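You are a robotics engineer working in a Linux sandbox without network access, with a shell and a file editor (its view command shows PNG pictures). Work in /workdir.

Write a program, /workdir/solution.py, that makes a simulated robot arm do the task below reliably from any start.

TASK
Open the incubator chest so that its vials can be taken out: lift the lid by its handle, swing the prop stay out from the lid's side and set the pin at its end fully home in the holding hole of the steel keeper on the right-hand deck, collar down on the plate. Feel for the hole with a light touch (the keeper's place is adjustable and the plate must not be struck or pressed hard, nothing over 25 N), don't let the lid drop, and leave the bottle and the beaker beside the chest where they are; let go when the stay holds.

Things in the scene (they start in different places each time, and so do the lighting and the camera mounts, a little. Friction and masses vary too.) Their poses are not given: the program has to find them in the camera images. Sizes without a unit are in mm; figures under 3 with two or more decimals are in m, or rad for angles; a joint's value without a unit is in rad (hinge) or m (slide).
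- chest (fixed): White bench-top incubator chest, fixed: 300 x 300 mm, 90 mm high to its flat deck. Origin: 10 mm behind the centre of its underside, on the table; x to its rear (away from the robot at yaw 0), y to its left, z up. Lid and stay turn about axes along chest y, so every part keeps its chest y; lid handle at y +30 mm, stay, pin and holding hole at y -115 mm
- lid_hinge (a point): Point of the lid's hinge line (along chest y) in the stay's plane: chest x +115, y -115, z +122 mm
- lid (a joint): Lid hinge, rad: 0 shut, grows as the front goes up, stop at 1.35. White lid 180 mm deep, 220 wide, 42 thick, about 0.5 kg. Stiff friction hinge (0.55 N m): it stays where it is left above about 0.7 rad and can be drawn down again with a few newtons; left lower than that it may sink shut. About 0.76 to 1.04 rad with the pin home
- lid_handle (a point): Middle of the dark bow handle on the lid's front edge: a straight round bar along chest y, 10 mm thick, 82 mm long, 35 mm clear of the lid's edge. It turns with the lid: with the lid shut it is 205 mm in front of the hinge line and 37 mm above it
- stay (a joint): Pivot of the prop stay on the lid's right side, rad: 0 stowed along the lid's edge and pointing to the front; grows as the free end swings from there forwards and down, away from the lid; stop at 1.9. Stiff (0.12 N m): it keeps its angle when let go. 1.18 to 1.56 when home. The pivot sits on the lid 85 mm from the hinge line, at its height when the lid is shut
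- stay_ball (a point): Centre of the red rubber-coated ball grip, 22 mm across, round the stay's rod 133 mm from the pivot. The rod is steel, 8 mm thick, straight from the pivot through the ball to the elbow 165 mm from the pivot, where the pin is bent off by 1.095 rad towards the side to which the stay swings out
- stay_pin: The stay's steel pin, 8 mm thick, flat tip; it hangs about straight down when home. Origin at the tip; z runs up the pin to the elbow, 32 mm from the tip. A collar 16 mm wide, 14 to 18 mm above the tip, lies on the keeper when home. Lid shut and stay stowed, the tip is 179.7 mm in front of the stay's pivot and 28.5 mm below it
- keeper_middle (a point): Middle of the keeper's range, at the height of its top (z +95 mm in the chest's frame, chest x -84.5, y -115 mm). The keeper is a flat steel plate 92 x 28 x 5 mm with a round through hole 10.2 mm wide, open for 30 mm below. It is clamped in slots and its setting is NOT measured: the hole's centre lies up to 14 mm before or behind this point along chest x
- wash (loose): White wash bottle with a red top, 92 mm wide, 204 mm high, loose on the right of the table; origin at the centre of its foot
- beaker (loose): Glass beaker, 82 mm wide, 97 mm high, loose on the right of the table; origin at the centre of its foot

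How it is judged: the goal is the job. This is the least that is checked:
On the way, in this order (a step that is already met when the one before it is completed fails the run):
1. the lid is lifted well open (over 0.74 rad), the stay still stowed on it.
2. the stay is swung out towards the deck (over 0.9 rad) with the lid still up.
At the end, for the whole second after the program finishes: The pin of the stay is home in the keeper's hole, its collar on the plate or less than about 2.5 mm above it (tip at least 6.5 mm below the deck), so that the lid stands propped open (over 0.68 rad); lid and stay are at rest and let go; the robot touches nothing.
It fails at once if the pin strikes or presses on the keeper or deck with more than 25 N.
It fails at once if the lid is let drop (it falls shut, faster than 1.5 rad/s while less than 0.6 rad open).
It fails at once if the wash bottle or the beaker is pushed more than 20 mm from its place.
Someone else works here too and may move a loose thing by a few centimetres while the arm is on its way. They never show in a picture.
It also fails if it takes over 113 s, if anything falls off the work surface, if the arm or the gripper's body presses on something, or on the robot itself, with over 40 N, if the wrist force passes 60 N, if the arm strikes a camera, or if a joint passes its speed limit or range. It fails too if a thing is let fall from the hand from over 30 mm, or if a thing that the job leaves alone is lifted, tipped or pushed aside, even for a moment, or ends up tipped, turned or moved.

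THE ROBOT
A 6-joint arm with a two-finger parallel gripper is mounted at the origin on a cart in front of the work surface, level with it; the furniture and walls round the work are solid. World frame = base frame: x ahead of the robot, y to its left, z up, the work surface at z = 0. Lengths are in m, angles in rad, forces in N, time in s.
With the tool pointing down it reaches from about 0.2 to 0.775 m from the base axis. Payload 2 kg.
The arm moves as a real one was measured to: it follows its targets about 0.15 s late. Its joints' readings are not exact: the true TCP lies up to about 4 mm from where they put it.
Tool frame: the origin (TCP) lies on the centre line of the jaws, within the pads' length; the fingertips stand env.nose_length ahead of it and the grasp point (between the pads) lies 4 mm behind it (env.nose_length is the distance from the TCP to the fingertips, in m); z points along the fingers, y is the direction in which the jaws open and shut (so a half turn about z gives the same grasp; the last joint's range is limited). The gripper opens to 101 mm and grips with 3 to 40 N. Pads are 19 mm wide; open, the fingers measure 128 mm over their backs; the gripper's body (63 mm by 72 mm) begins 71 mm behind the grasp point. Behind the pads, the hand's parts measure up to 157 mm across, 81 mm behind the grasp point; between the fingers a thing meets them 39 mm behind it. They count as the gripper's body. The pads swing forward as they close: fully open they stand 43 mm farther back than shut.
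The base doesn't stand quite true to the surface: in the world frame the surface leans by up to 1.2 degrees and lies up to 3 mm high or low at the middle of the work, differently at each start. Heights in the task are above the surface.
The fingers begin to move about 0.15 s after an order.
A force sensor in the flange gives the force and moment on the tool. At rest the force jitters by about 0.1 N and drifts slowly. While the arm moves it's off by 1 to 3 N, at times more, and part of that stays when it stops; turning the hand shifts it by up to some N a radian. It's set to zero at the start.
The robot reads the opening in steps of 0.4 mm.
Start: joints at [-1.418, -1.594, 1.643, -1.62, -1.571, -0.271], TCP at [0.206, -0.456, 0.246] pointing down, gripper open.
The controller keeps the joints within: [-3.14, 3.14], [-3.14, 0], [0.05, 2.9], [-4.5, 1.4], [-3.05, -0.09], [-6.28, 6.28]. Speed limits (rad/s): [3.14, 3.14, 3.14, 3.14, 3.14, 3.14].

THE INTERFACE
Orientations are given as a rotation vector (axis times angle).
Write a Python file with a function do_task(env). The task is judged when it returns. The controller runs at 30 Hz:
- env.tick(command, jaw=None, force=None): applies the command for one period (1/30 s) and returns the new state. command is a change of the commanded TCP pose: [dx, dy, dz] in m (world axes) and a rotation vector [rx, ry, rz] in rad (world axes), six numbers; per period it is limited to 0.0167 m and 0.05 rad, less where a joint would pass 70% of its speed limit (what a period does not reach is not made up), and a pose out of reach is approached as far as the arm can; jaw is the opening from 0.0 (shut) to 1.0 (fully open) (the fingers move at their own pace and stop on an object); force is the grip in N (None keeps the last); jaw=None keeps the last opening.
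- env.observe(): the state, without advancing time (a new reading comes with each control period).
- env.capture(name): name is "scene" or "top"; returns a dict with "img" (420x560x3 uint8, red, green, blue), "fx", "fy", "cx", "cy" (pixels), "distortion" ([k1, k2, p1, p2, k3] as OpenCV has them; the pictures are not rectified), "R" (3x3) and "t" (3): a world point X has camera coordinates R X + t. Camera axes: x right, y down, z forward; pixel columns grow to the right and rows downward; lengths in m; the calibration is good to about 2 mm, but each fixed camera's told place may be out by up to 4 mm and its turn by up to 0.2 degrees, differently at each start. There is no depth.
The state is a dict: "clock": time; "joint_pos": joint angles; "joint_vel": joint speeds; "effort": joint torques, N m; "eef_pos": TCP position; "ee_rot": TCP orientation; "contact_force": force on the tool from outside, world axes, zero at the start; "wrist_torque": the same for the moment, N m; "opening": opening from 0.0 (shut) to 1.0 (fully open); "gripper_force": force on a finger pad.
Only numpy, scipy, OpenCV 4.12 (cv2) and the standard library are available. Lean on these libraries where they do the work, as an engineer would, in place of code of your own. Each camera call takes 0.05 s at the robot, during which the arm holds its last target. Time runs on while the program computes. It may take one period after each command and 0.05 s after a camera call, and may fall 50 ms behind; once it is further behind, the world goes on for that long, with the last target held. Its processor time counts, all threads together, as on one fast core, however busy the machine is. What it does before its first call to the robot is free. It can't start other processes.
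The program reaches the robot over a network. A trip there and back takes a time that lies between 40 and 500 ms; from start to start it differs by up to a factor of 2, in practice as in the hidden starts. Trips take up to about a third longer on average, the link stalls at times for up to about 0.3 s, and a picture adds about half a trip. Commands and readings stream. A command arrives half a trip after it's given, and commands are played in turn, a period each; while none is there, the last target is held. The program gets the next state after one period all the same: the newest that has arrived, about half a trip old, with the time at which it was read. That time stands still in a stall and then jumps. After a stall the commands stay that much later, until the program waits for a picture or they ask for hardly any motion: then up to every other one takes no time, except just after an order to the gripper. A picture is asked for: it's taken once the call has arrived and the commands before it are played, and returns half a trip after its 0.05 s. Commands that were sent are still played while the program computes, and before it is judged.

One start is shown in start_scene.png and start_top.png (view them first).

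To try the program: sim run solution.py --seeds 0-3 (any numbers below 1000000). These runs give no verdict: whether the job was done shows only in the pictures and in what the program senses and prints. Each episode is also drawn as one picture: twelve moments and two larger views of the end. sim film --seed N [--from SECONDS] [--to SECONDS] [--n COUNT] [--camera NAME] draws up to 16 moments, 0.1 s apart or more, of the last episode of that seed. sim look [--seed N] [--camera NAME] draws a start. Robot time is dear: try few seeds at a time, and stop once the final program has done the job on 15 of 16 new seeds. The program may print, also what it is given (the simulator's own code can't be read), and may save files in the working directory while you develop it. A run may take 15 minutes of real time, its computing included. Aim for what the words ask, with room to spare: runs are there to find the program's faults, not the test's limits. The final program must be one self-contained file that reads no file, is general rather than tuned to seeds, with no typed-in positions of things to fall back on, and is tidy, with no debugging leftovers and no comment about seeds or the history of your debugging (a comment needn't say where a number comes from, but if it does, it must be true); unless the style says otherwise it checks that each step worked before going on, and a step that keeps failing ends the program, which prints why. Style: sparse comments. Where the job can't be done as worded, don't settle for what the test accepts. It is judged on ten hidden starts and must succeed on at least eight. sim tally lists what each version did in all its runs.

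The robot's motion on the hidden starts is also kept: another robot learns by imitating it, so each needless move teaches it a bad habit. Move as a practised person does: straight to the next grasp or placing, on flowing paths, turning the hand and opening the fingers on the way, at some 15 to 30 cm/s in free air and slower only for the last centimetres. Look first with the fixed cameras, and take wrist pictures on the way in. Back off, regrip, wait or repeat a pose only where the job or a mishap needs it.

View /workdir/start_scene.png

View /workdir/start_top.png

```bash
cd /workdir; ls -la; sim --help; sim run --help; sim film --help; sim look --help; python3 -V; nproc
```

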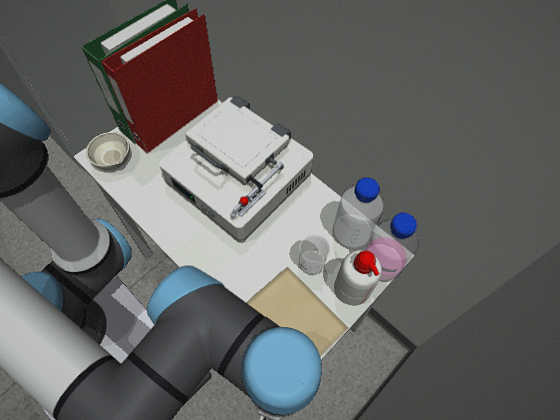

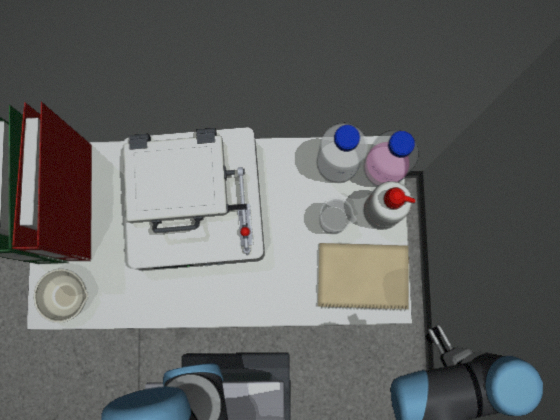

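```text
total 728
drwxr-xr-x  3 agent agent   4096 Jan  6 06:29 .
drwxr-xr-x 23 root  root    4096 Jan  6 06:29 ..
drwxr-xr-x  2 agent agent   4096 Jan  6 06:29 pics
-rw-r--r--  1 agent agent 377276 Jan  1  1970 start_scene.png
-rw-r--r--  1 agent agent 349183 Jan  1  1970 start_top.png
usage: sim [-h] {run,look,film,tally} ...

positional arguments:
  {run,look,film,tally}

options:
  -h, --help            show this help message and exit
usage: sim run [-h] [--seeds SEEDS] [--film] program

positional arguments:
  program

options:
  -h, --help     show this help message and exit
  --seeds SEEDS
  --film
usage: sim film [-h] [--seed SEED] [--from START] [--to STOP] [--n N]
                [--camera CAMERA]

options:
  -h, --help       show this help message and exit
  --seed SEED
  --from START
  --to STOP
  --n N
  --camera CAMERA
usage: sim look [-h] [--seed SEED] [--camera CAMERA]

options:
  -h, --help       show this help message and exit
  --seed SEED
  --camera CAMERA
Python 3.13.15
4
```

```bash
cd /workdir; mkdir -p dev data; cat > dev/grab.py <<'E'
import numpy as np, pickle, os, time
def do_task(env):
    s=env.observe()
    print(s, env.nose_length, [a for a in dir(env) if not a.startswith('_')])
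    d={'s':s}
    for n in ('top','scene'):
        d[n]=env.capture(n); print(env.observe()['clock'])
    d['top2']=env.capture('top'); d['scene2']=env.capture('scene')
    for n in ('top','scene'):
        print({k:v for k,v in d[n].items() if k!='img'})
    i=len(os.listdir('/workdir/data'))
    pickle.dump(d,open(f'/workdir/data/g{i:03d}_{int(time.time()*1000)%100000}.pkl','wb'))
E
sim run dev/grab.py --seeds 0-1; ls data pics; sim look --seed 2; sim look --seed 2 --camera foo
```

```text
seed 0: ran (2.68 s)
  peaks (forces smoothed over 0.04 s; joint_speed as a share of its limit): {'wrist_N': 0.03, 'joint_speed': 0.0}
  printed:
    {'clock': 0.0, 'joint_pos': array([-1.418304, -1.5939  ,  1.6434  , -1.6203  , -1.5708  , -0.271308]), 'joint_vel': array([ 1.68666726e-05,  5.84187300e-05, -6.47751275e-04, -7.87331645e-04,
           -2.56128013e-04, -3.40776313e-04]), 'effort': array([-1.78737146e-01, -2.10456511e+01, -2.25228354e+01, -2.43084432e+00,
           -2.76761301e-03,  9.55619009e-03]), 'eef_pos': array([ 0.20561546, -0.45575826,  0.24599387]), 'ee_rot': array([ 2.63895922e+00, -1.70454277e+00, -4.84470777e-07]), 'contact_force': array([0., 0., 0.]), 'wrist_torque': array([-4.77249274e-05, -6.71504976e-04,  4.06200343e-04]), 'gripper_force': 0.0, 'opening': 1.0003174603174603} 0.011 ['MotionError', 'capture', 'nose_length', 'observe', 'tick']
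    0.25
    0.6
    {'fx': 609.4364168110828, 'fy': 609.4364168110828, 'cx': 279.28543586134236, 'cy': 206.39363827889645, 'distortion': array([-0.06681061,  0.        ,  0.        ,  0.        ,  0.        ]), 'R': array([[ 0.00403459, -0.99995369, -0.0087374 ],
           [-0.98732677, -0.00259713, -0.15867925],
           [ 0.15864921,  0.00926688, -0.98729152]]), 't': array([-0.13788871,  0.56854895,  1.34418941])}
    {'fx': 434.33287809090143, 'fy': 434.33287809090143, 'cx': 278.5904295707217, 'cy': 208.86985269475963, 'distortion': array([-0.03848324,  0.        ,  0.        ,  0.        ,  0.        ]), 'R': array([[ 0.67828924, -0.73432367, -0.02631439],
           [-0.64175077, -0.57457793, -0.5079529 ],
           [ 0.35788217,  0.36142627, -0.86098281]]), 't': array([-0.47761161,  0.30351888,  1.00887426])}
seed 1: ran (2.43 s)
  peaks (forces smoothed over 0.04 s; joint_speed as a share of its limit): {'wrist_N': 0.02, 'joint_speed': 0.0}
  printed:
    {'clock': 0.0, 'joint_pos': array([-1.418304, -1.5939  ,  1.6434  , -1.6203  , -1.5708  , -0.271296]), 'joint_vel': array([-1.97728505e-04,  1.17432589e-05,  9.42914955e-05, -8.75992943e-04,
            1.78571898e-03,  8.68561461e-04]), 'effort': array([ 3.69370573e-01, -2.14778424e+01, -2.24822932e+01, -2.41040227e+00,
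            5.46961653e-02,  2.23744251e-02]), 'eef_pos': array([ 0.20561546, -0.45575826,  0.24599387]), 'ee_rot': array([ 2.63894899e+00, -1.70455860e+00, -4.84421904e-07]), 'contact_force': array([0., 0., 0.]), 'wrist_torque': array([0.00778312, 0.00518845, 0.00293277]), 'gripper_force': 0.0, 'opening': 1.0003174603174603} 0.011 ['MotionError', 'capture', 'nose_length', 'observe', 'tick']
    0.2083
    0.4833
    {'fx': 609.4364168110828, 'fy': 609.4364168110828, 'cx': 279.28543586134236, 'cy': 206.39363827889645, 'distortion': array([-0.06681061,  0.        ,  0.        ,  0.        ,  0.        ]), 'R': array([[-0.01911777, -0.99979367,  0.00686525],
           [-0.99282174,  0.01817271, -0.11821482],
           [ 0.11806567, -0.00907597, -0.99296431]]), 't': array([-0.14552537,  0.54077395,  1.35792263])}
    {'fx': 434.33287809090143, 'fy': 434.33287809090143, 'cx': 278.5904295707217, 'cy': 208.86985269475963, 'distortion': array([-0.03848324,  0.        ,  0.        ,  0.        ,  0.        ]), 'R': array([[ 0.68314988, -0.7301614 , -0.01305998],
           [-0.63512201, -0.58521254, -0.50412926],
           [ 0.36045286,  0.35269053, -0.86352946]]), 't': array([-0.48906644,  0.3369843 ,  0.99487789])}
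2 run
data:
g000_7215.pkl
g001_7451.pkl

pics:
picture: /workdir/pics/look_1.png
refused: cameras: scene, top
```

```bash
cd /workdir; sim run dev/grab.py --seeds 2-11 | grep seed; cat > dev/view.py <<'E'
import pickle,glob,cv2,numpy as np
fs=sorted(glob.glob('data/g*.pkl'))
D=[pickle.load(open(f,'rb')) for f in fs]
for n in ('top','scene'):
    ims=[d[n]['img'][:,:,::-1] for d in D[:12]]
    cv2.imwrite(f'pics/all_{n}.png',np.vstack([np.hstack(ims[i:i+3]) for i in range(0,12,3)]))
E
python3 dev/view.py; ls pics
```

View /workdir/pics/all_top.png

View /workdir/pics/all_scene.png

```text
seed 2: ran (2.92 s)
seed 3: ran (2.61 s)
seed 4: ran (2.34 s)
seed 5: ran (2.63 s)
seed 6: ran (2.87 s)
seed 7: ran (2.68 s)
seed 8: ran (2.64 s)
seed 9: ran (2.56 s)
seed 10: ran (2.94 s)
seed 11: ran (2.65 s)
all_scene.png
all_top.png
look_1.png
```

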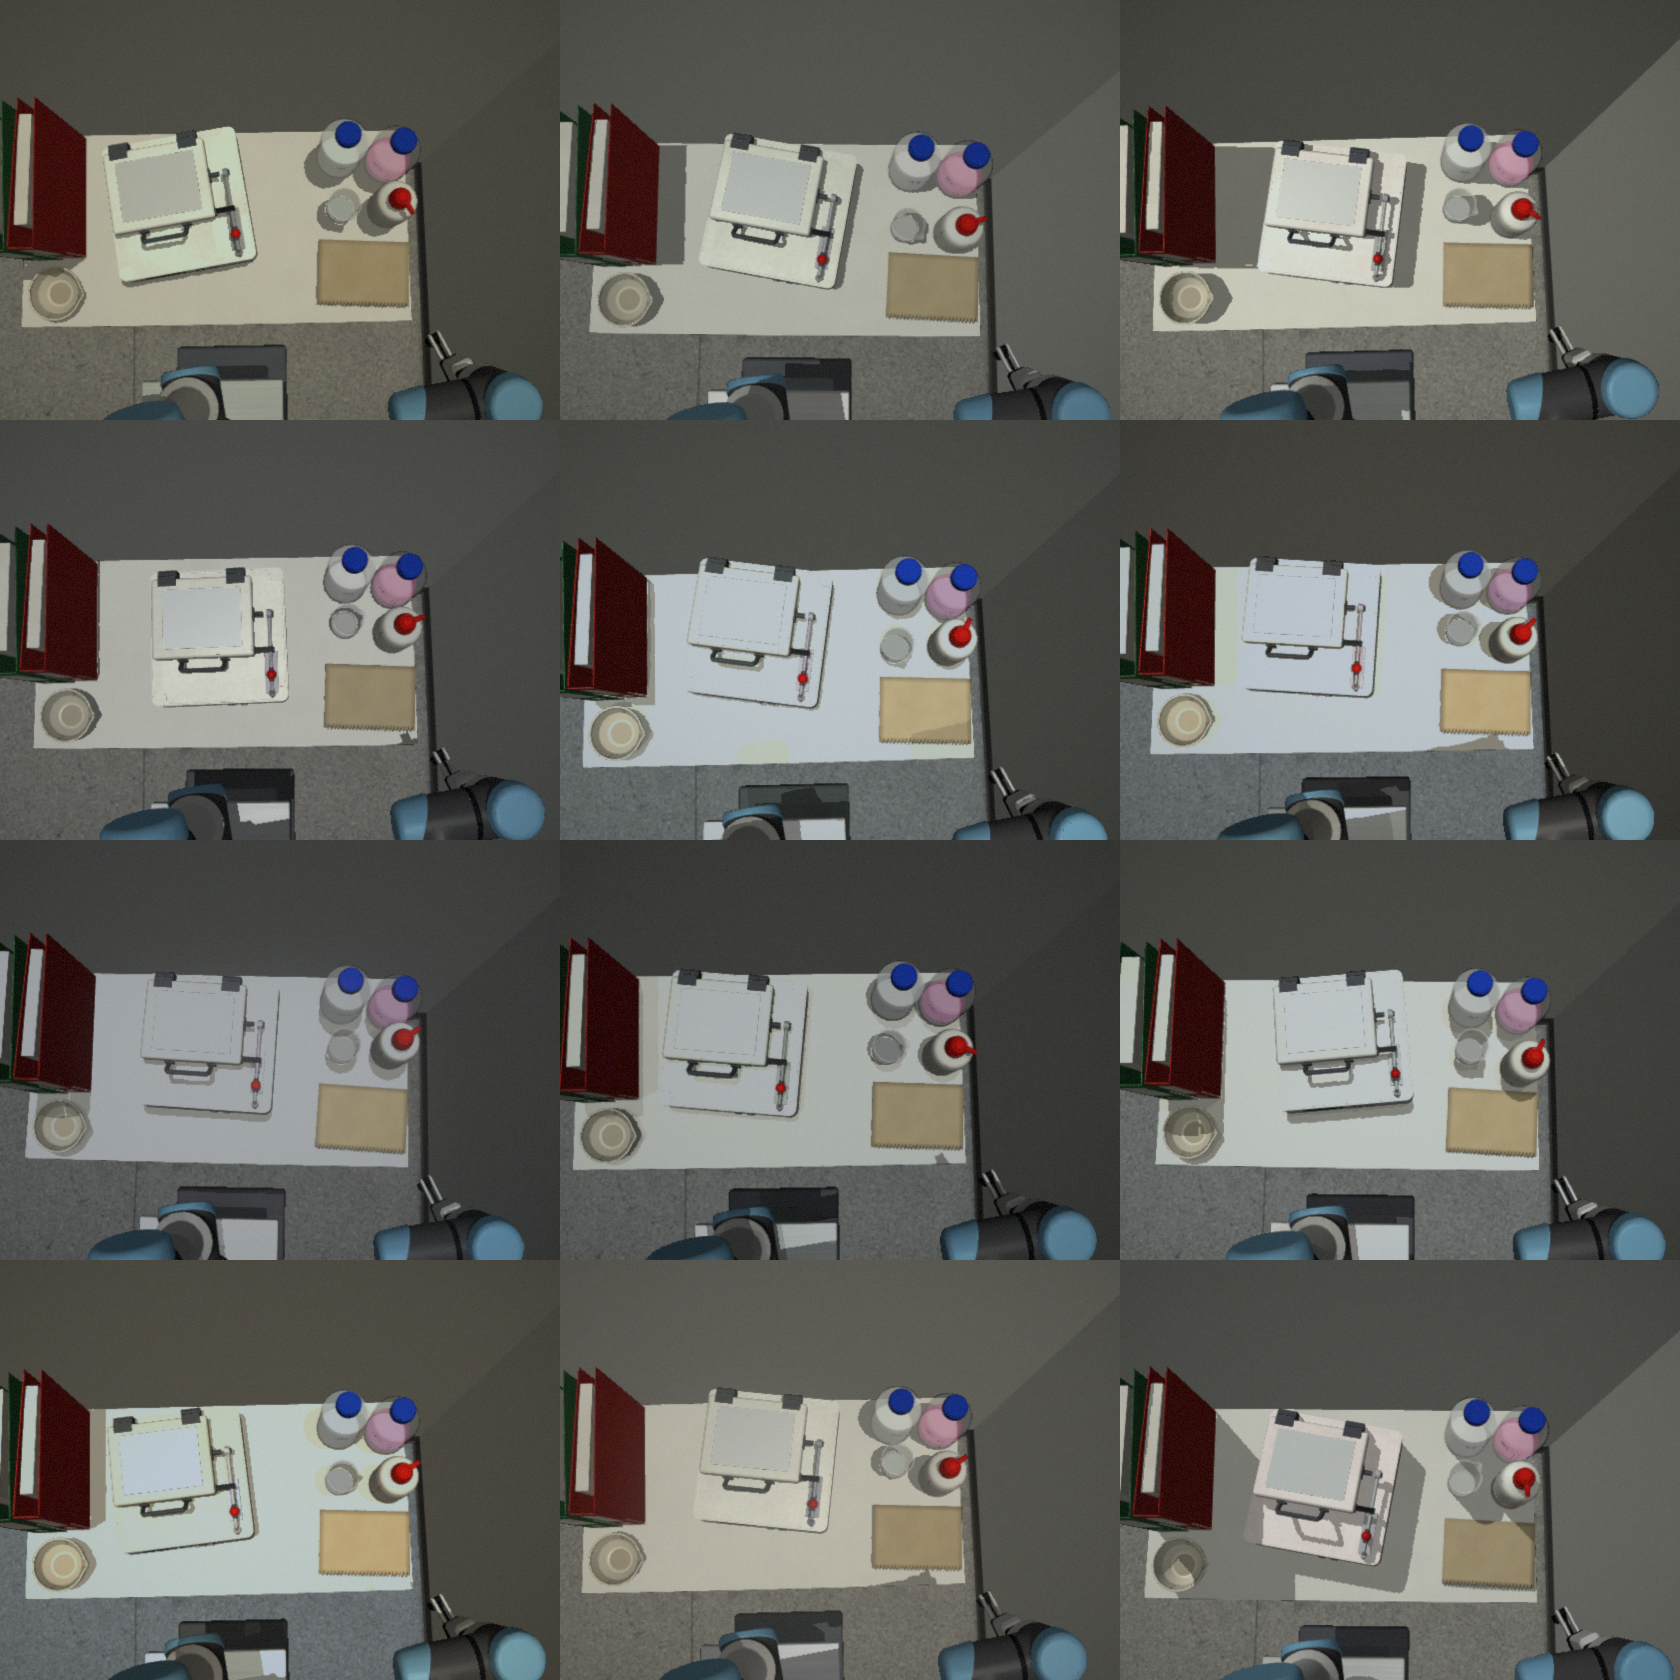

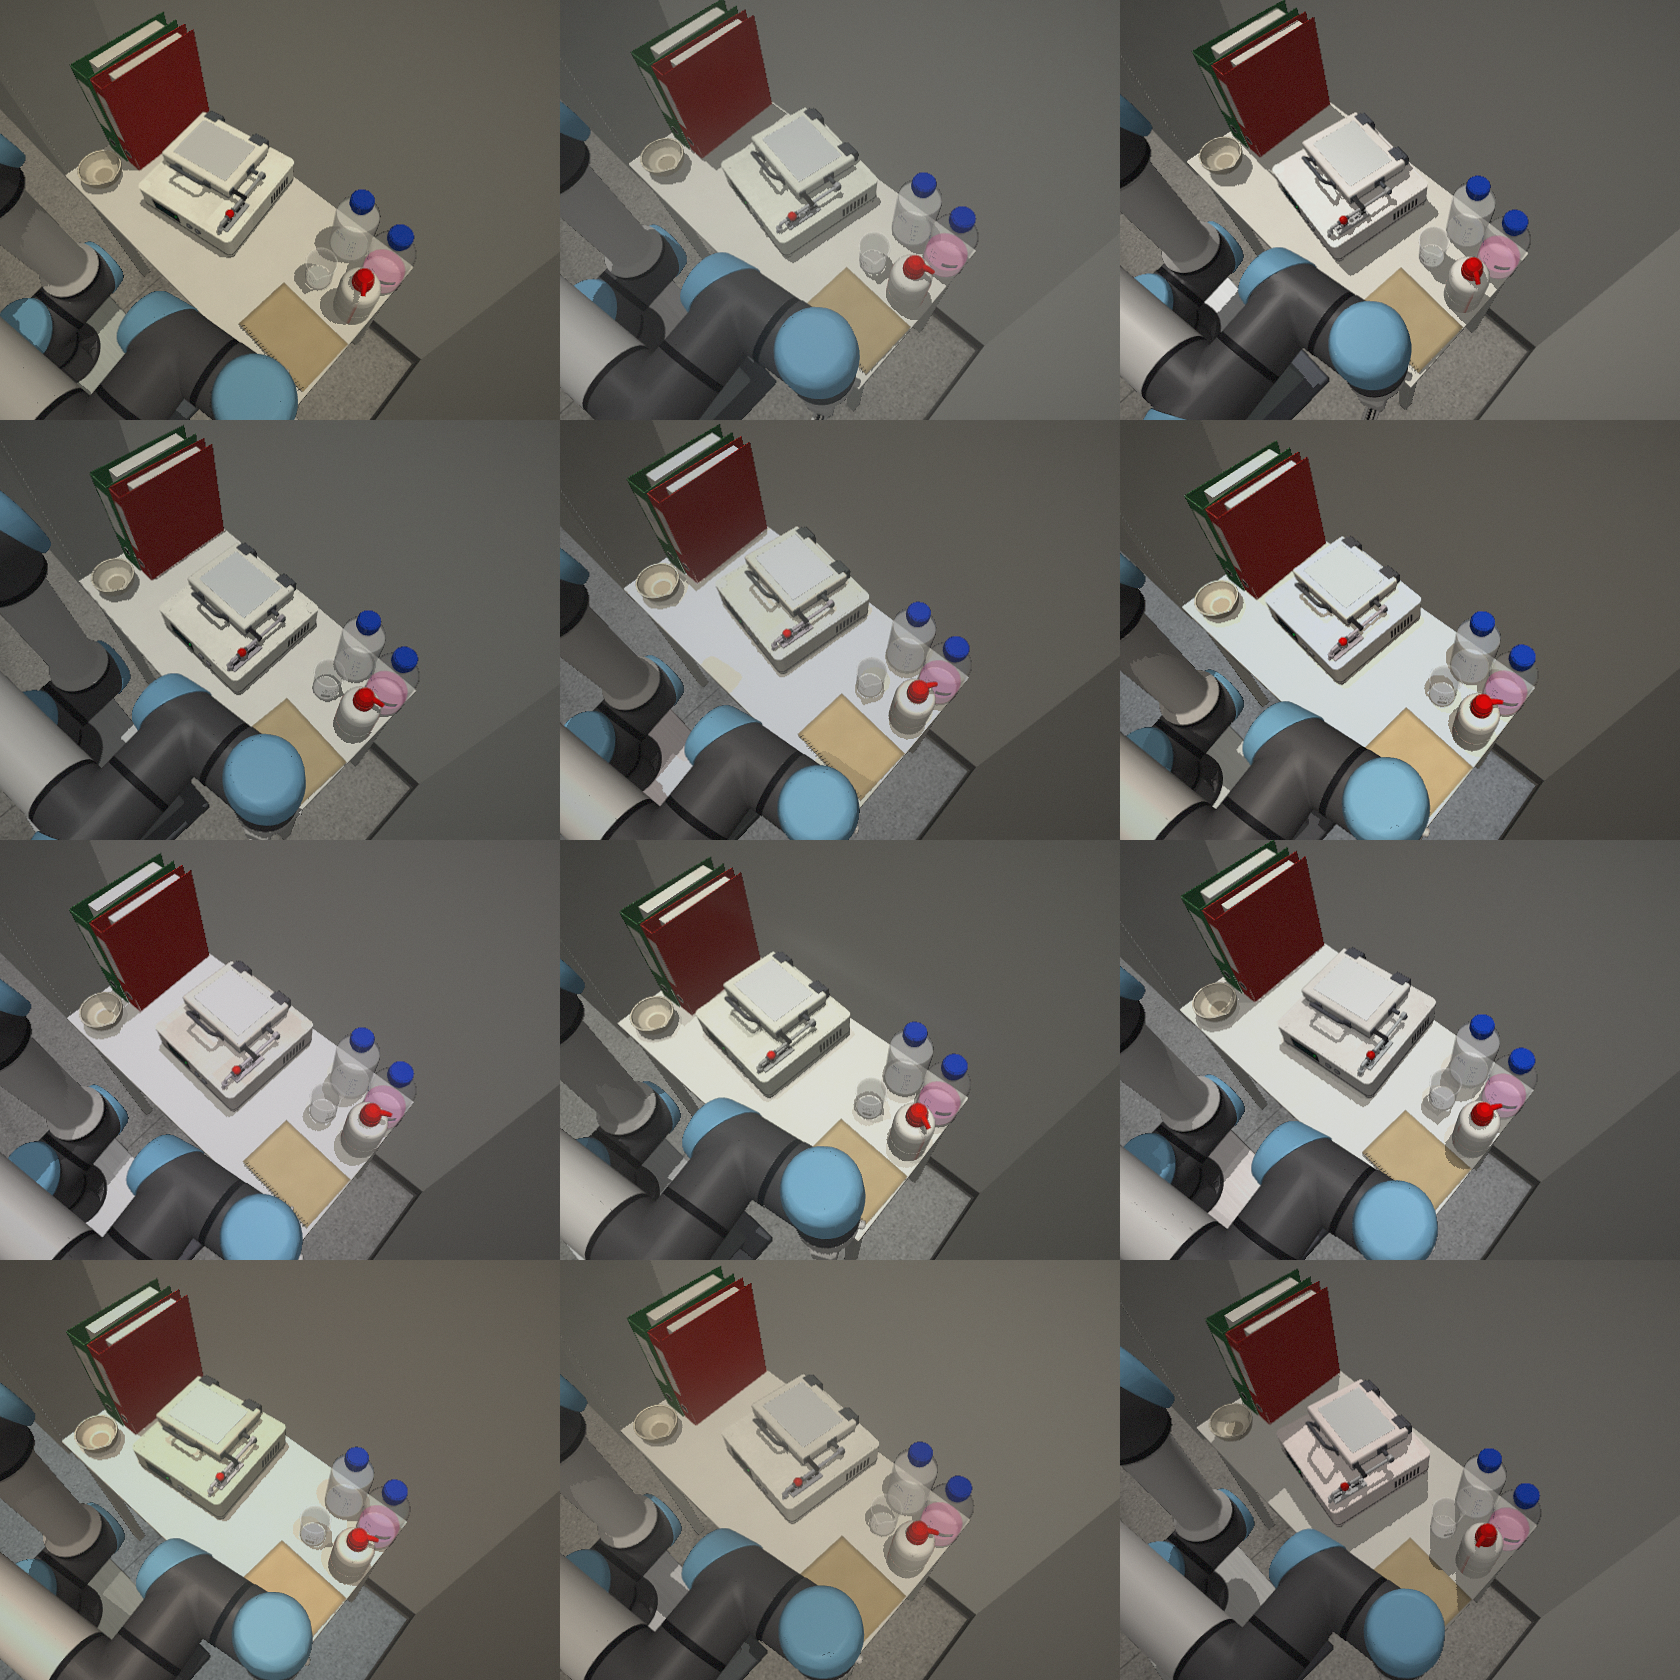

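```bash
cd /workdir; cat > dev/common.py <<'E'
import pickle,glob,cv2,numpy as np
fs=sorted(glob.glob('/workdir/data/g*.pkl'))
D=[pickle.load(open(f,'rb')) for f in fs]
def K(c): return np.array([[c['fx'],0,c['cx']],[0,c['fy'],c['cy']],[0,0,1]])
def proj(c,X):
    return cv2.projectPoints(np.asarray(X,float).reshape(-1,3),cv2.Rodrigues(c['R'])[0],c['t'],K(c),c['distortion'])[0].reshape(-1,2)
E
cat > dev/v2.py <<'E'
from common import *
out=[]
for i in (3,11):
    a=D[i]['top']['img'][120:320,110:310,::-1]; b=D[i]['scene']['img'][100:290,130:330,::-1]; b=np.vstack([b,np.zeros((10,200,3),np.uint8)])
    out.append(np.hstack([cv2.resize(x,None,fx=4.5,fy=4.5,interpolation=cv2.INTER_CUBIC) for x in (a,b)]))
cv2.imwrite('/workdir/pics/z.png',np.vstack(out))
for d in D:
    print([(-d[n]['R'].T@d[n]['t']).round(3) for n in ('top','scene')], np.std(d['top']['img'].astype(float)-d['top2']['img']))
E
python3 dev/v2.py
```

View /workdir/pics/z.png

```text
[array([ 0.374, -0.143,  1.413]), array([ 0.19 , -0.511,  1.023])] 2.844553091528757
[array([ 0.349, -0.149,  1.416]), array([ 0.158, -0.541,  1.01 ])] 2.7473109595373684
[array([ 0.33 , -0.171,  1.436]), array([ 0.15 , -0.546,  1.015])] 2.8024282926388926
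[array([ 0.322, -0.16 ,  1.426]), array([ 0.142, -0.526,  1.014])] 2.853002447084513
[array([ 0.369, -0.141,  1.413]), array([ 0.181, -0.505,  1.045])] 2.849461402721271
[array([ 0.327, -0.17 ,  1.436]), array([ 0.164, -0.521,  1.007])] 2.9236548323670446
[array([ 0.355, -0.17 ,  1.442]), array([ 0.189, -0.507,  1.044])] 2.931118947402947
[array([ 0.339, -0.157,  1.406]), array([ 0.135, -0.541,  1.001])] 3.0321521379443728
[array([ 0.342, -0.141,  1.435]), array([ 0.169, -0.491,  1.02 ])] 2.8641111818963765
[array([ 0.335, -0.136,  1.428]), array([ 0.149, -0.51 ,  1.036])] 2.8385432869132754
[array([ 0.358, -0.159,  1.445]), array([ 0.158, -0.518,  1.015])] 2.610268549979803
[array([ 0.317, -0.138,  1.403]), array([ 0.137, -0.5  ,  1.031])] 2.797051030197017
```

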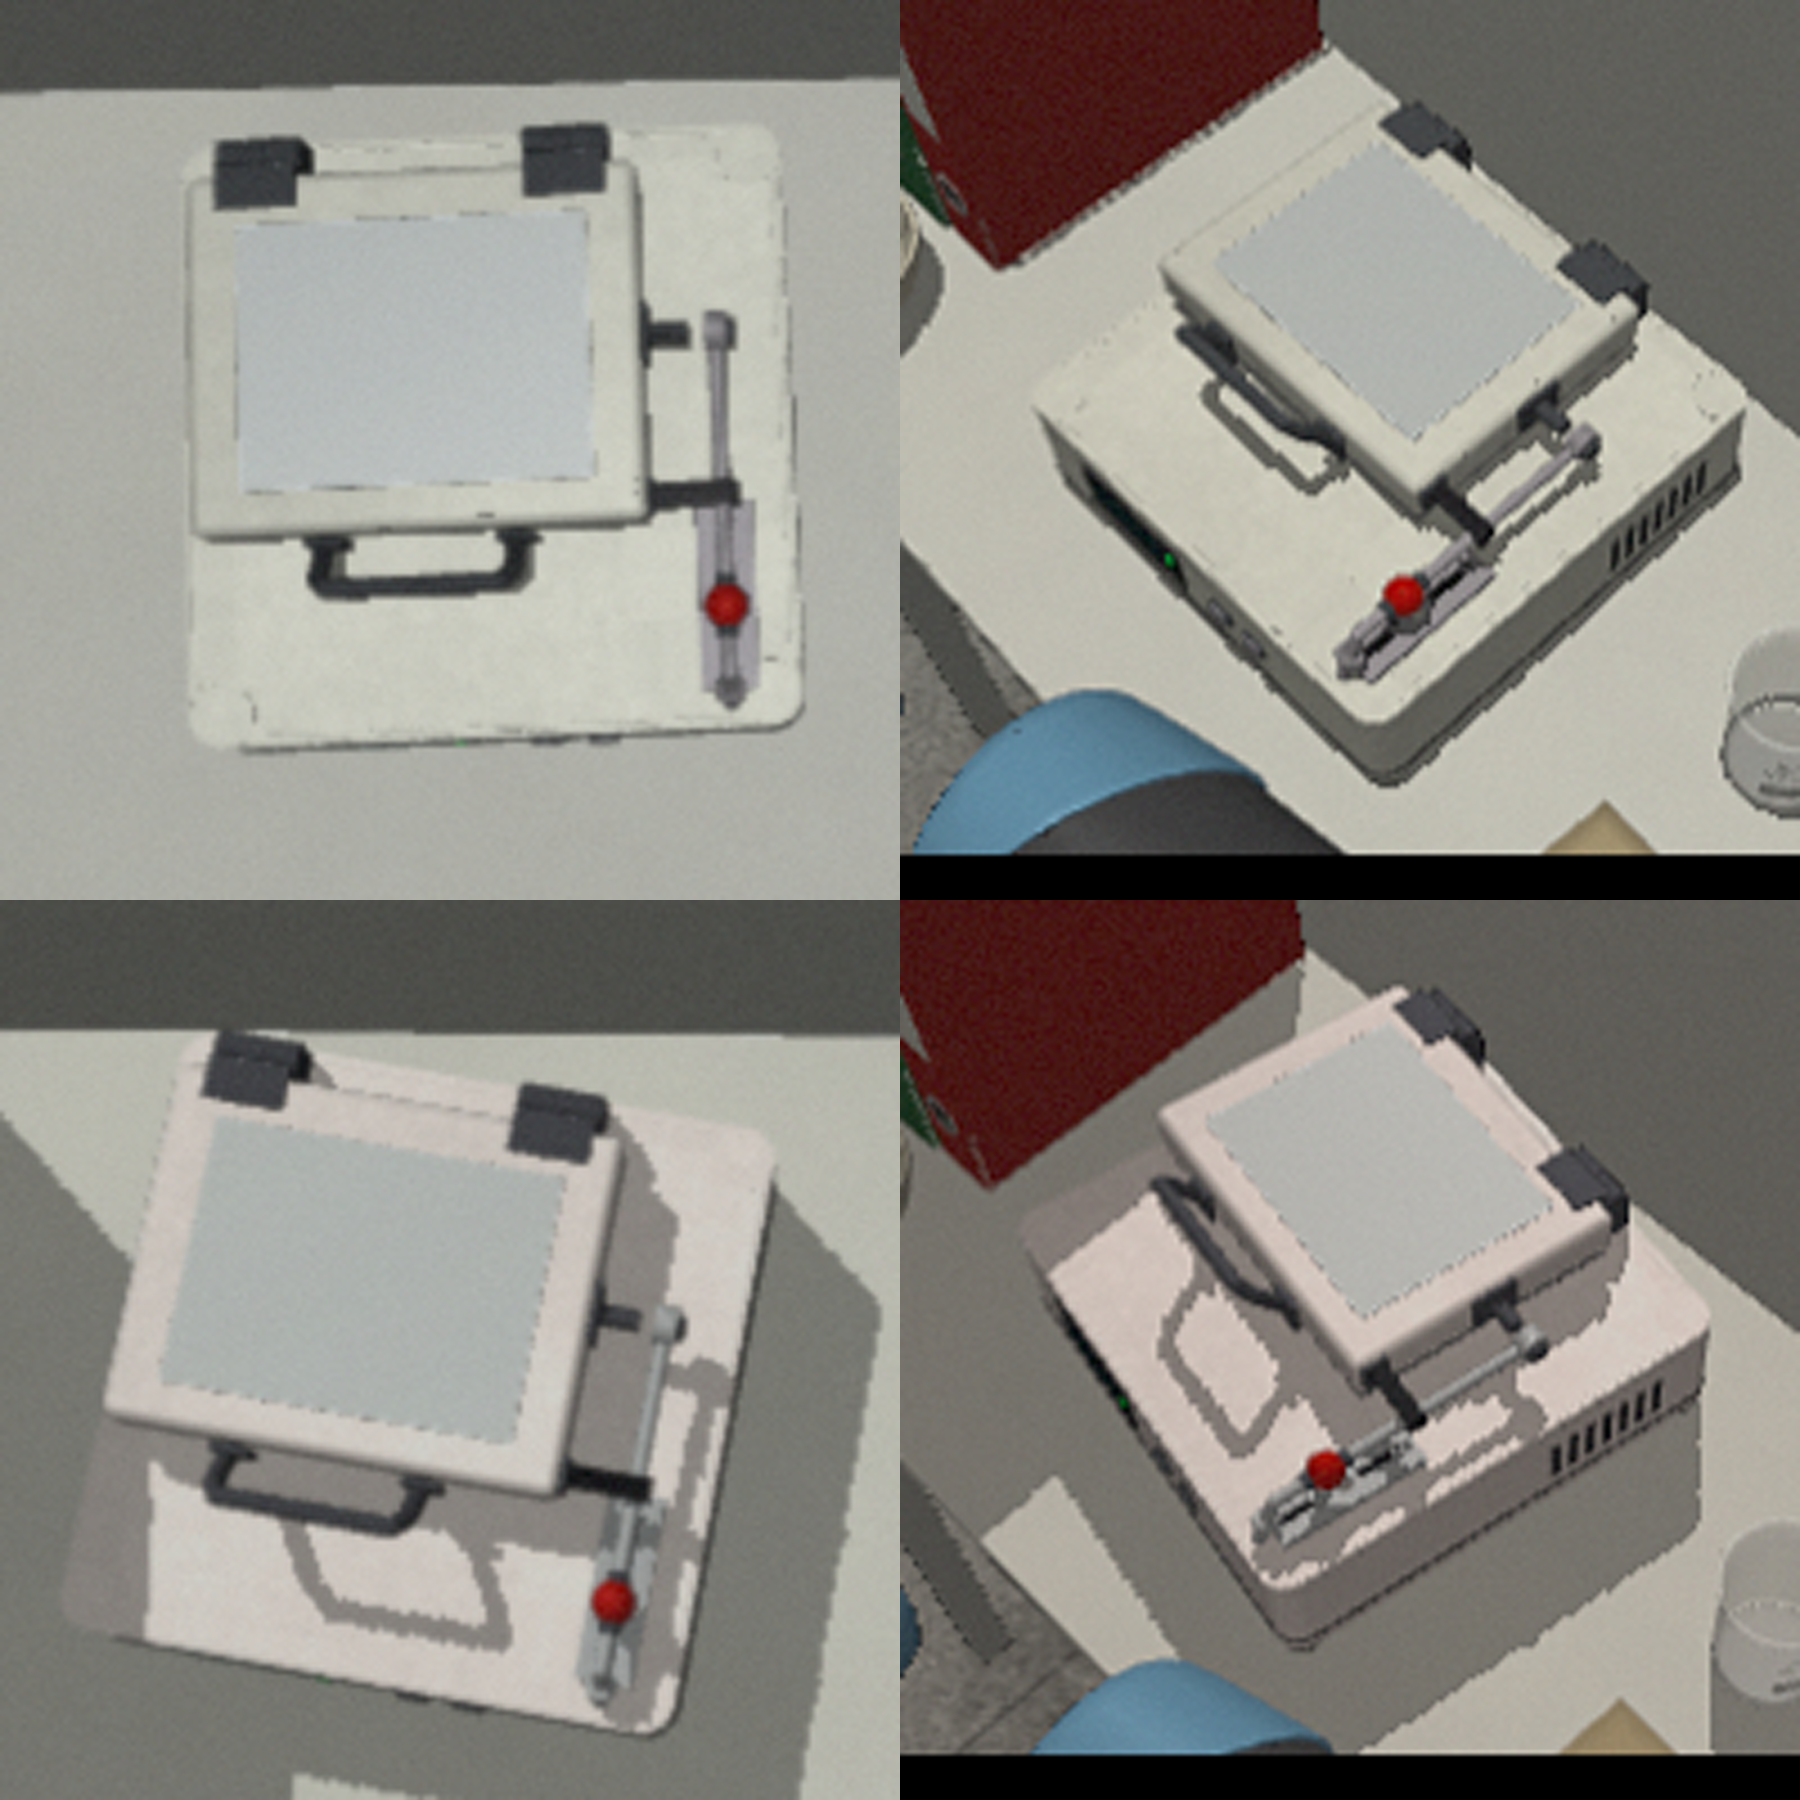

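```bash
cd /workdir; cat > dev/v3.py <<'E'
from common import *
from scipy.ndimage import map_coordinates
from scipy.optimize import least_squares
def blobs(c):
    im=c['img'].astype(np.float32); r=im[...,0]; o=im[...,1:].max(2)
    m=((r-o>0.45*r)&(r>60)).astype(np.uint8)
    n,l,st,ce=cv2.connectedComponentsWithStats(m)
    return [(ce[i],st[i,4]) for i in range(1,n) if 15<st[i,4]<160 and max(st[i,2:4])<18]
def Rz(a): return np.array([[np.cos(a),-np.sin(a),0],[np.sin(a),np.cos(a),0],[0,0,1]])
B=np.array([-.103,-.115,.122])
P=[]
for d in D:
    cs=[d['top'],d['scene']]; best=None
    for a in blobs(cs[0]):
        for b in blobs(cs[1]):
            r=least_squares(lambda X:np.r_[proj(cs[0],X)[0]-a[0],proj(cs[1],X)[0]-b[0]],[.5,0,.12])
            if best is None or r.cost<best[0].cost: best=(r,a,b)
    X=best[0].x
    ys=np.radians(np.arange(-30,30,.1)); bar=np.array([[-.09,y,.159] for y in np.linspace(0,.06,15)])
    res=[]
    for c,bl in zip(cs,best[1:]):
        Xc=least_squares(lambda X:proj(c,[*X,.122])[0]-bl[0],[.5,0]).x; Xc=np.r_[Xc,.122]
        g=cv2.GaussianBlur(c['img'].astype(np.float32).mean(2),(0,0),1.0)
        sc=[map_coordinates(g,proj(c,(bar-B)@Rz(y).T+Xc).T[::-1],order=1).mean() for y in ys]
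        res.append((Xc,ys[np.argmin(sc)]))
    P.append(res)
    print((X*1000).round(1),best[0].fun.round(1),best[1][1],best[2][1],[( (x[:2]*1000).round(1),np.degrees(y).round(1)) for x,y in res])
# mean rectified views
rows=[]
for k,n in enumerate(('top','scene')):
    row=[]
    for z in (.095,.125,.15):
        xs=np.arange(.17,-.19,-.0006); yy=np.arange(.18,-.18,-.0006)
        G=np.stack([*np.meshgrid(xs,yy,indexing='ij'),np.full((len(xs),len(yy)),z)],-1).reshape(-1,3)
        acc=0
        for d,res in zip(D,P):
            uv=proj(d[n],(G-B)@Rz(res[0][1]).T+res[k][0]).reshape(len(xs),len(yy),2).astype(np.float32)
            acc=acc+cv2.remap(d[n]['img'],uv,None,cv2.INTER_CUBIC).astype(float)/len(D)
        im=acc[...,::-1].astype(np.uint8).copy()
        for v in np.arange(-.15,.16,.05):
            cv2.line(im,(0,int((.17-v)/.0006)),(8,int((.17-v)/.0006)),(0,255,0)); cv2.line(im,(int((.18-v)/.0006),0),(int((.18-v)/.0006),8),(0,255,0))
        row.append(im)
    rows.append(np.hstack(row))
cv2.imwrite('/workdir/pics/z.png',np.vstack(rows))
E
python3 dev/v3.py
```

View /workdir/pics/z.png

```text
[475.2 -61.3 118.2] [ 0.7 -1.3 -1.6  0.5] 72 55 [(array([472.2, -60.1]), np.float64(9.0)), (array([477.5, -64.9]), np.float64(8.9))]
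[ 1191.8  1068.9 -2225. ] [-0.4  0.7  1.  -0.3] 16 50 [(array([649.8, 283.2]), np.float64(-23.4)), (array([439.4, -97.9]), np.float64(-10.7))]
[425.4 -98.2 120.3] [-0.5  1.   1.2 -0.4] 69 60 [(array([427.5, -99.5]), np.float64(-8.5)), (array([422.2, -97.7]), np.float64(-8.7))]
[ 432.1 -128.3  121.5] [-0.1  0.1  0.1 -0. ] 69 58 [(array([ 432.2, -128.4]), np.float64(2.1)), (array([ 431.7, -128.4]), np.float64(1.7))]
[456.  -75.9 124.1] [ 0.1 -0.3 -0.3  0.1] 71 51 [(array([455.6, -75.5]), np.float64(-8.9)), (array([457.3, -75.3]), np.float64(-8.7))]
[459.  -58.1 122.2] [ 0.2 -0.4 -0.5  0.2] 70 54 [(array([458.1, -57.6]), np.float64(-4.7)), (array([460.2, -58.6]), np.float64(-4.9))]
[ 451.5 -107.9  132.7] [ 0. -0. -0.  0.] 58 58 [(array([ 452.2, -107.4]), np.float64(-2.6)), (array([ 454.6, -103.3]), np.float64(-3.2))]
[446.9 -45.3 118.4] [-0.3  0.5  0.6 -0.2] 74 53 [(array([447.6, -46.2]), np.float64(-5.4)), (array([444.4, -46.7]), np.float64(-6.8))]
[ 488.  -122.   115.6] [-0.7  1.1  1.3 -0.4] 65 56 [(array([ 489.7, -123.5]), np.float64(5.6)), (array([ 482.8, -123. ]), np.float64(3.3))]
[456.8 -58.1 127.2] [ 0.4 -0.7 -0.8  0.3] 70 50 [(array([455.8, -57. ]), np.float64(6.1)), (array([460.5, -56.5]), np.float64(3.9))]
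[ 463.3 -109.8  126.6] [ 0.1 -0.2 -0.2  0.1] 57 52 [(array([ 463.3, -109.4]), np.float64(-7.6)), (array([ 465.4, -107.9]), np.float64(-8.1))]
[410.  -76.3 114.7] [ 0.1 -0.2 -0.2  0.1] 70 55 [(array([409.1, -76.5]), np.float64(-9.6)), (array([408.2, -79.9]), np.float64(-9.3))]
```

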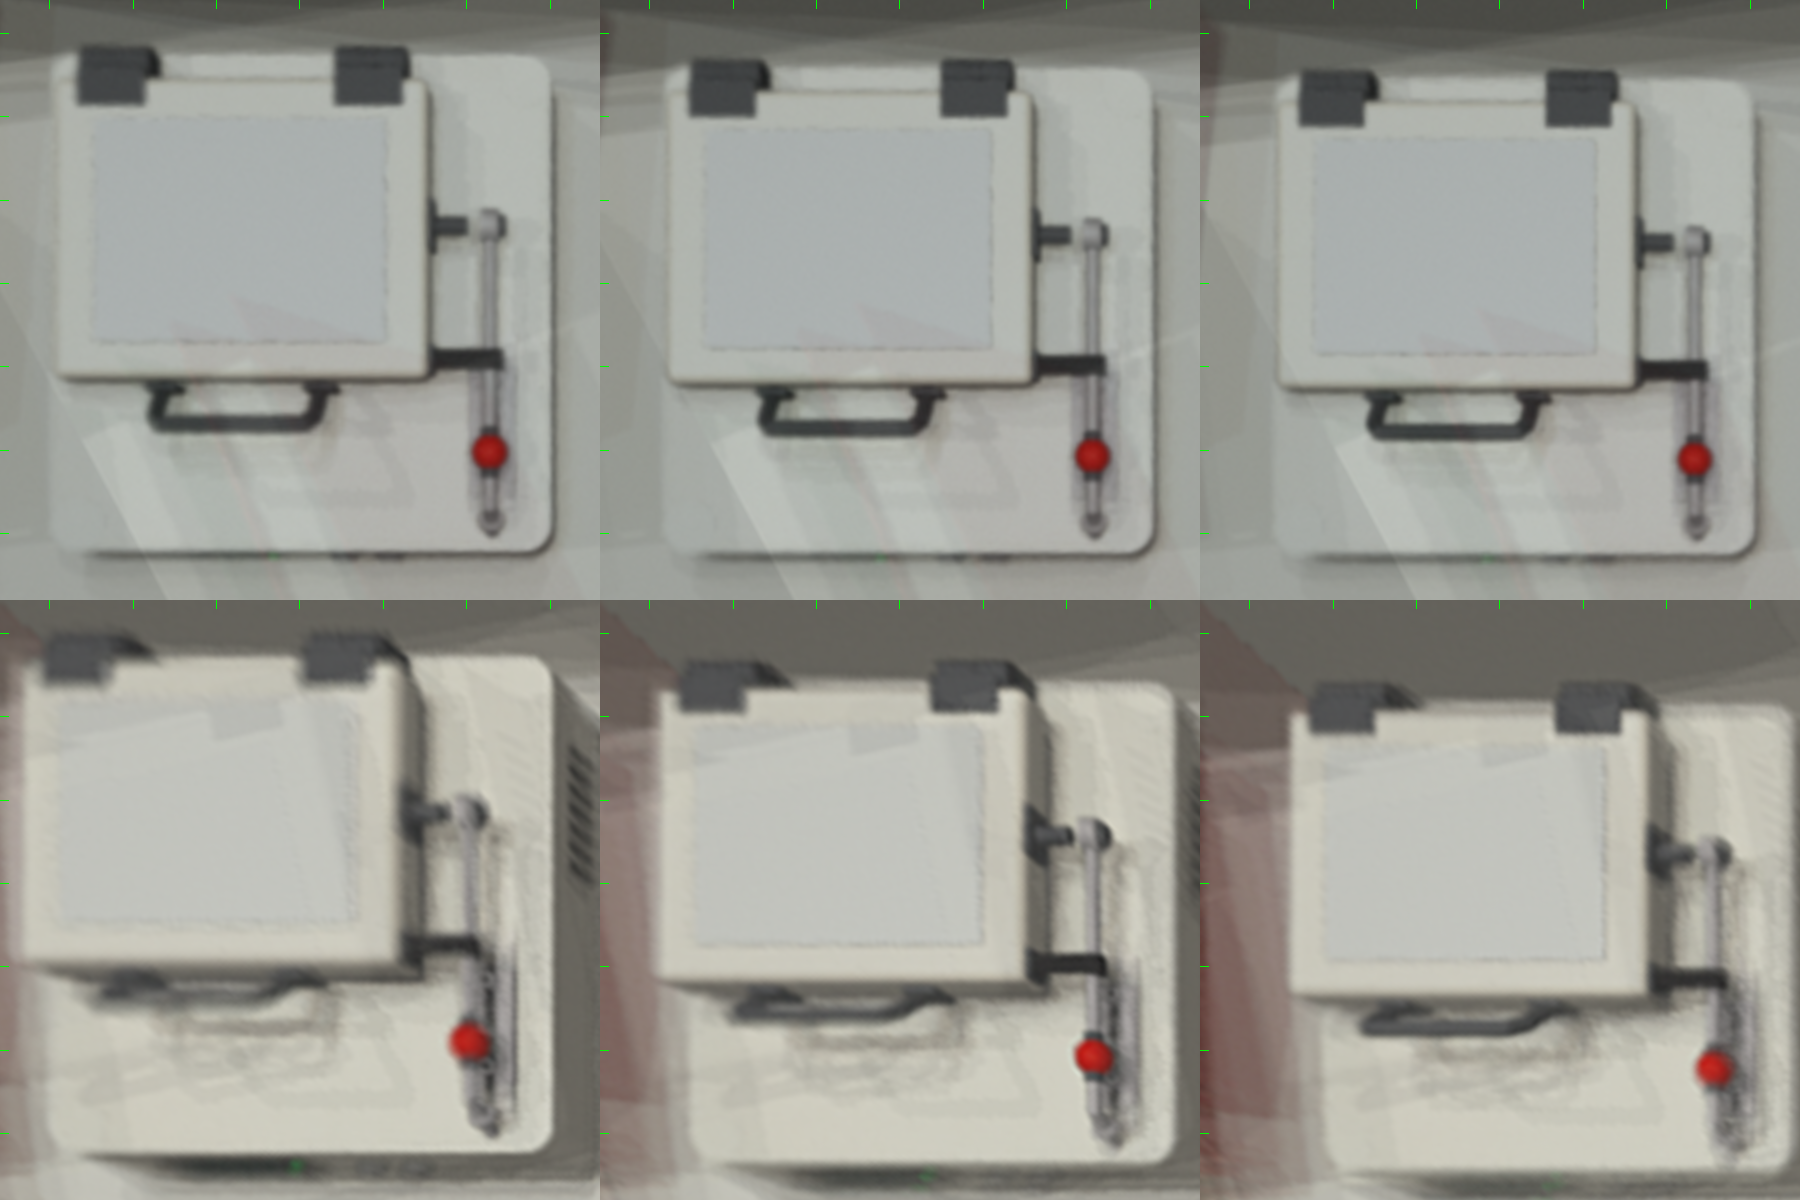

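```bash
cd /workdir; cat > dev/v4.py <<'E'
from common import *
from scipy.ndimage import map_coordinates
from scipy.optimize import least_squares
exec(open('/workdir/dev/v3.py').read().split('P=[]')[0].split('from scipy.optimize import least_squares')[1])
def seg(a,b,n=8): return np.linspace(a,b,n)
def feats(zl,xf,yo):
    F={}
    bar=seg([-.09,0,.159],[-.09,.06,.159],12); F['bar']=(np.vstack([bar,bar]),np.vstack([bar+[.009,0,0],bar-[.009,0,0]]))
    for nm,yc in (('L',.03+yo),('R',.03-yo)):
        e=seg([xf,yc-.014,zl],[xf,yc+.014,zl]); F['f'+nm]=(e+[.002,0,0],e-[.002,0,0])
        l=seg([xf+.003,yc+.02,zl],[xf+.012,yc+.02,zl],4); r=l-[0,.04,0]
        F['s'+nm]=(np.vstack([l-[0,.002,0],r+[0,.002,0]]),np.vstack([l+[0,.002,0],r-[0,.002,0]]))
    return F
import sys
zl,xf,yo=map(float,sys.argv[1:4])
F=feats(zl,xf,yo); A=[]
for i,d in enumerate(D):
    if i==1: continue
    cs=[d['top'],d['scene']]; best=None
    for a in blobs(cs[0]):
        for b in blobs(cs[1]):
            r=least_squares(lambda X:np.r_[proj(cs[0],X)[0]-a[0],proj(cs[1],X)[0]-b[0]],[.5,0,.12])
            if best is None or r.cost<best[0].cost: best=(r,a,b)
    ys=np.radians(np.arange(-15,15,.1)); row=[]
    for c,bl in zip(cs,best[1:]):
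        Xc=least_squares(lambda X:proj(c,[*X,.122])[0]-bl[0],[.5,0]).x; Xc=np.r_[Xc,.122]
        g=cv2.GaussianBlur(c['img'].astype(np.float32).mean(2),(0,0),.8)
        f=lambda p,y:map_coordinates(g,proj(c,(p-B)@Rz(y).T+Xc).T[::-1],order=1).mean()
        for k,(dk,br) in F.items():
            row.append(np.degrees(ys[np.argmin([f(dk,y)-f(br,y) for y in ys])]))
    row=np.array(row); m=row[[2,4]].mean(); A.append(row-m); print(i,m.round(1),(row-m).round(1))
print(list(F),np.median(A,0).round(2),np.std(A,0).round(2))
E
python3 dev/v4.py .143 .096 .075
```

```text
0 8.6 [ 0.2  0.7 -0.2  1.2  0.2  0.9  1.8 -0.3 -7.7 -0.4]
2 -8.8 [ 0.3  0.  -0.1  0.   0.   0.5  0.4 -0.3  1.4 -0.7]
3 1.5 [ 0.6  0.3 -0.1  0.5  0.1  0.8  0.8 -0.5  1.7 -0.2]
4 -9.4 [ 0.4  0.7 -0.1  0.7  0.1  1.2 12.2 -0.4  1.8 -0.5]
5 -5.1 [ 0.5  0.4 -0.1  0.9  0.1  0.8  0.9  0.3  2.2 -0.3]
6 -2.8 [ 0.1  0.2 -0.   0.3  0.   0.3  0.8 -0.9  1.5 -0.9]
7 -5.8 [ 0.3 -0.2  0.  -0.4 -0.  -0.2 -0.1 -0.3  0.1 -0.6]
8 5.3 [ 0.4  0.6 -0.2  1.1  0.2  1.2  1.4 -0.5 -9.7 -0.3]
9 5.5 [ 0.6  0.4 -0.1  0.5  0.1  0.4  1.2 -0.4  2.4 -0.6]
10 -7.7 [ 0.1  0.3  0.   0.2  0.  -0.1  0.8 -0.3  1.5 -0.7]
11 -10.3 [ 0.8  0.8 -0.2  1.2  0.2  1.4  1.3 -0.4  1.7 -0.2]
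['bar', 'fL', 'sL', 'fR', 'sR'] [ 0.4   0.35 -0.1   0.55  0.1   0.8   0.9  -0.4   1.55 -0.5 ] [0.22 0.31 0.08 0.51 0.08 0.52 3.27 0.28 4.06 0.23]
```

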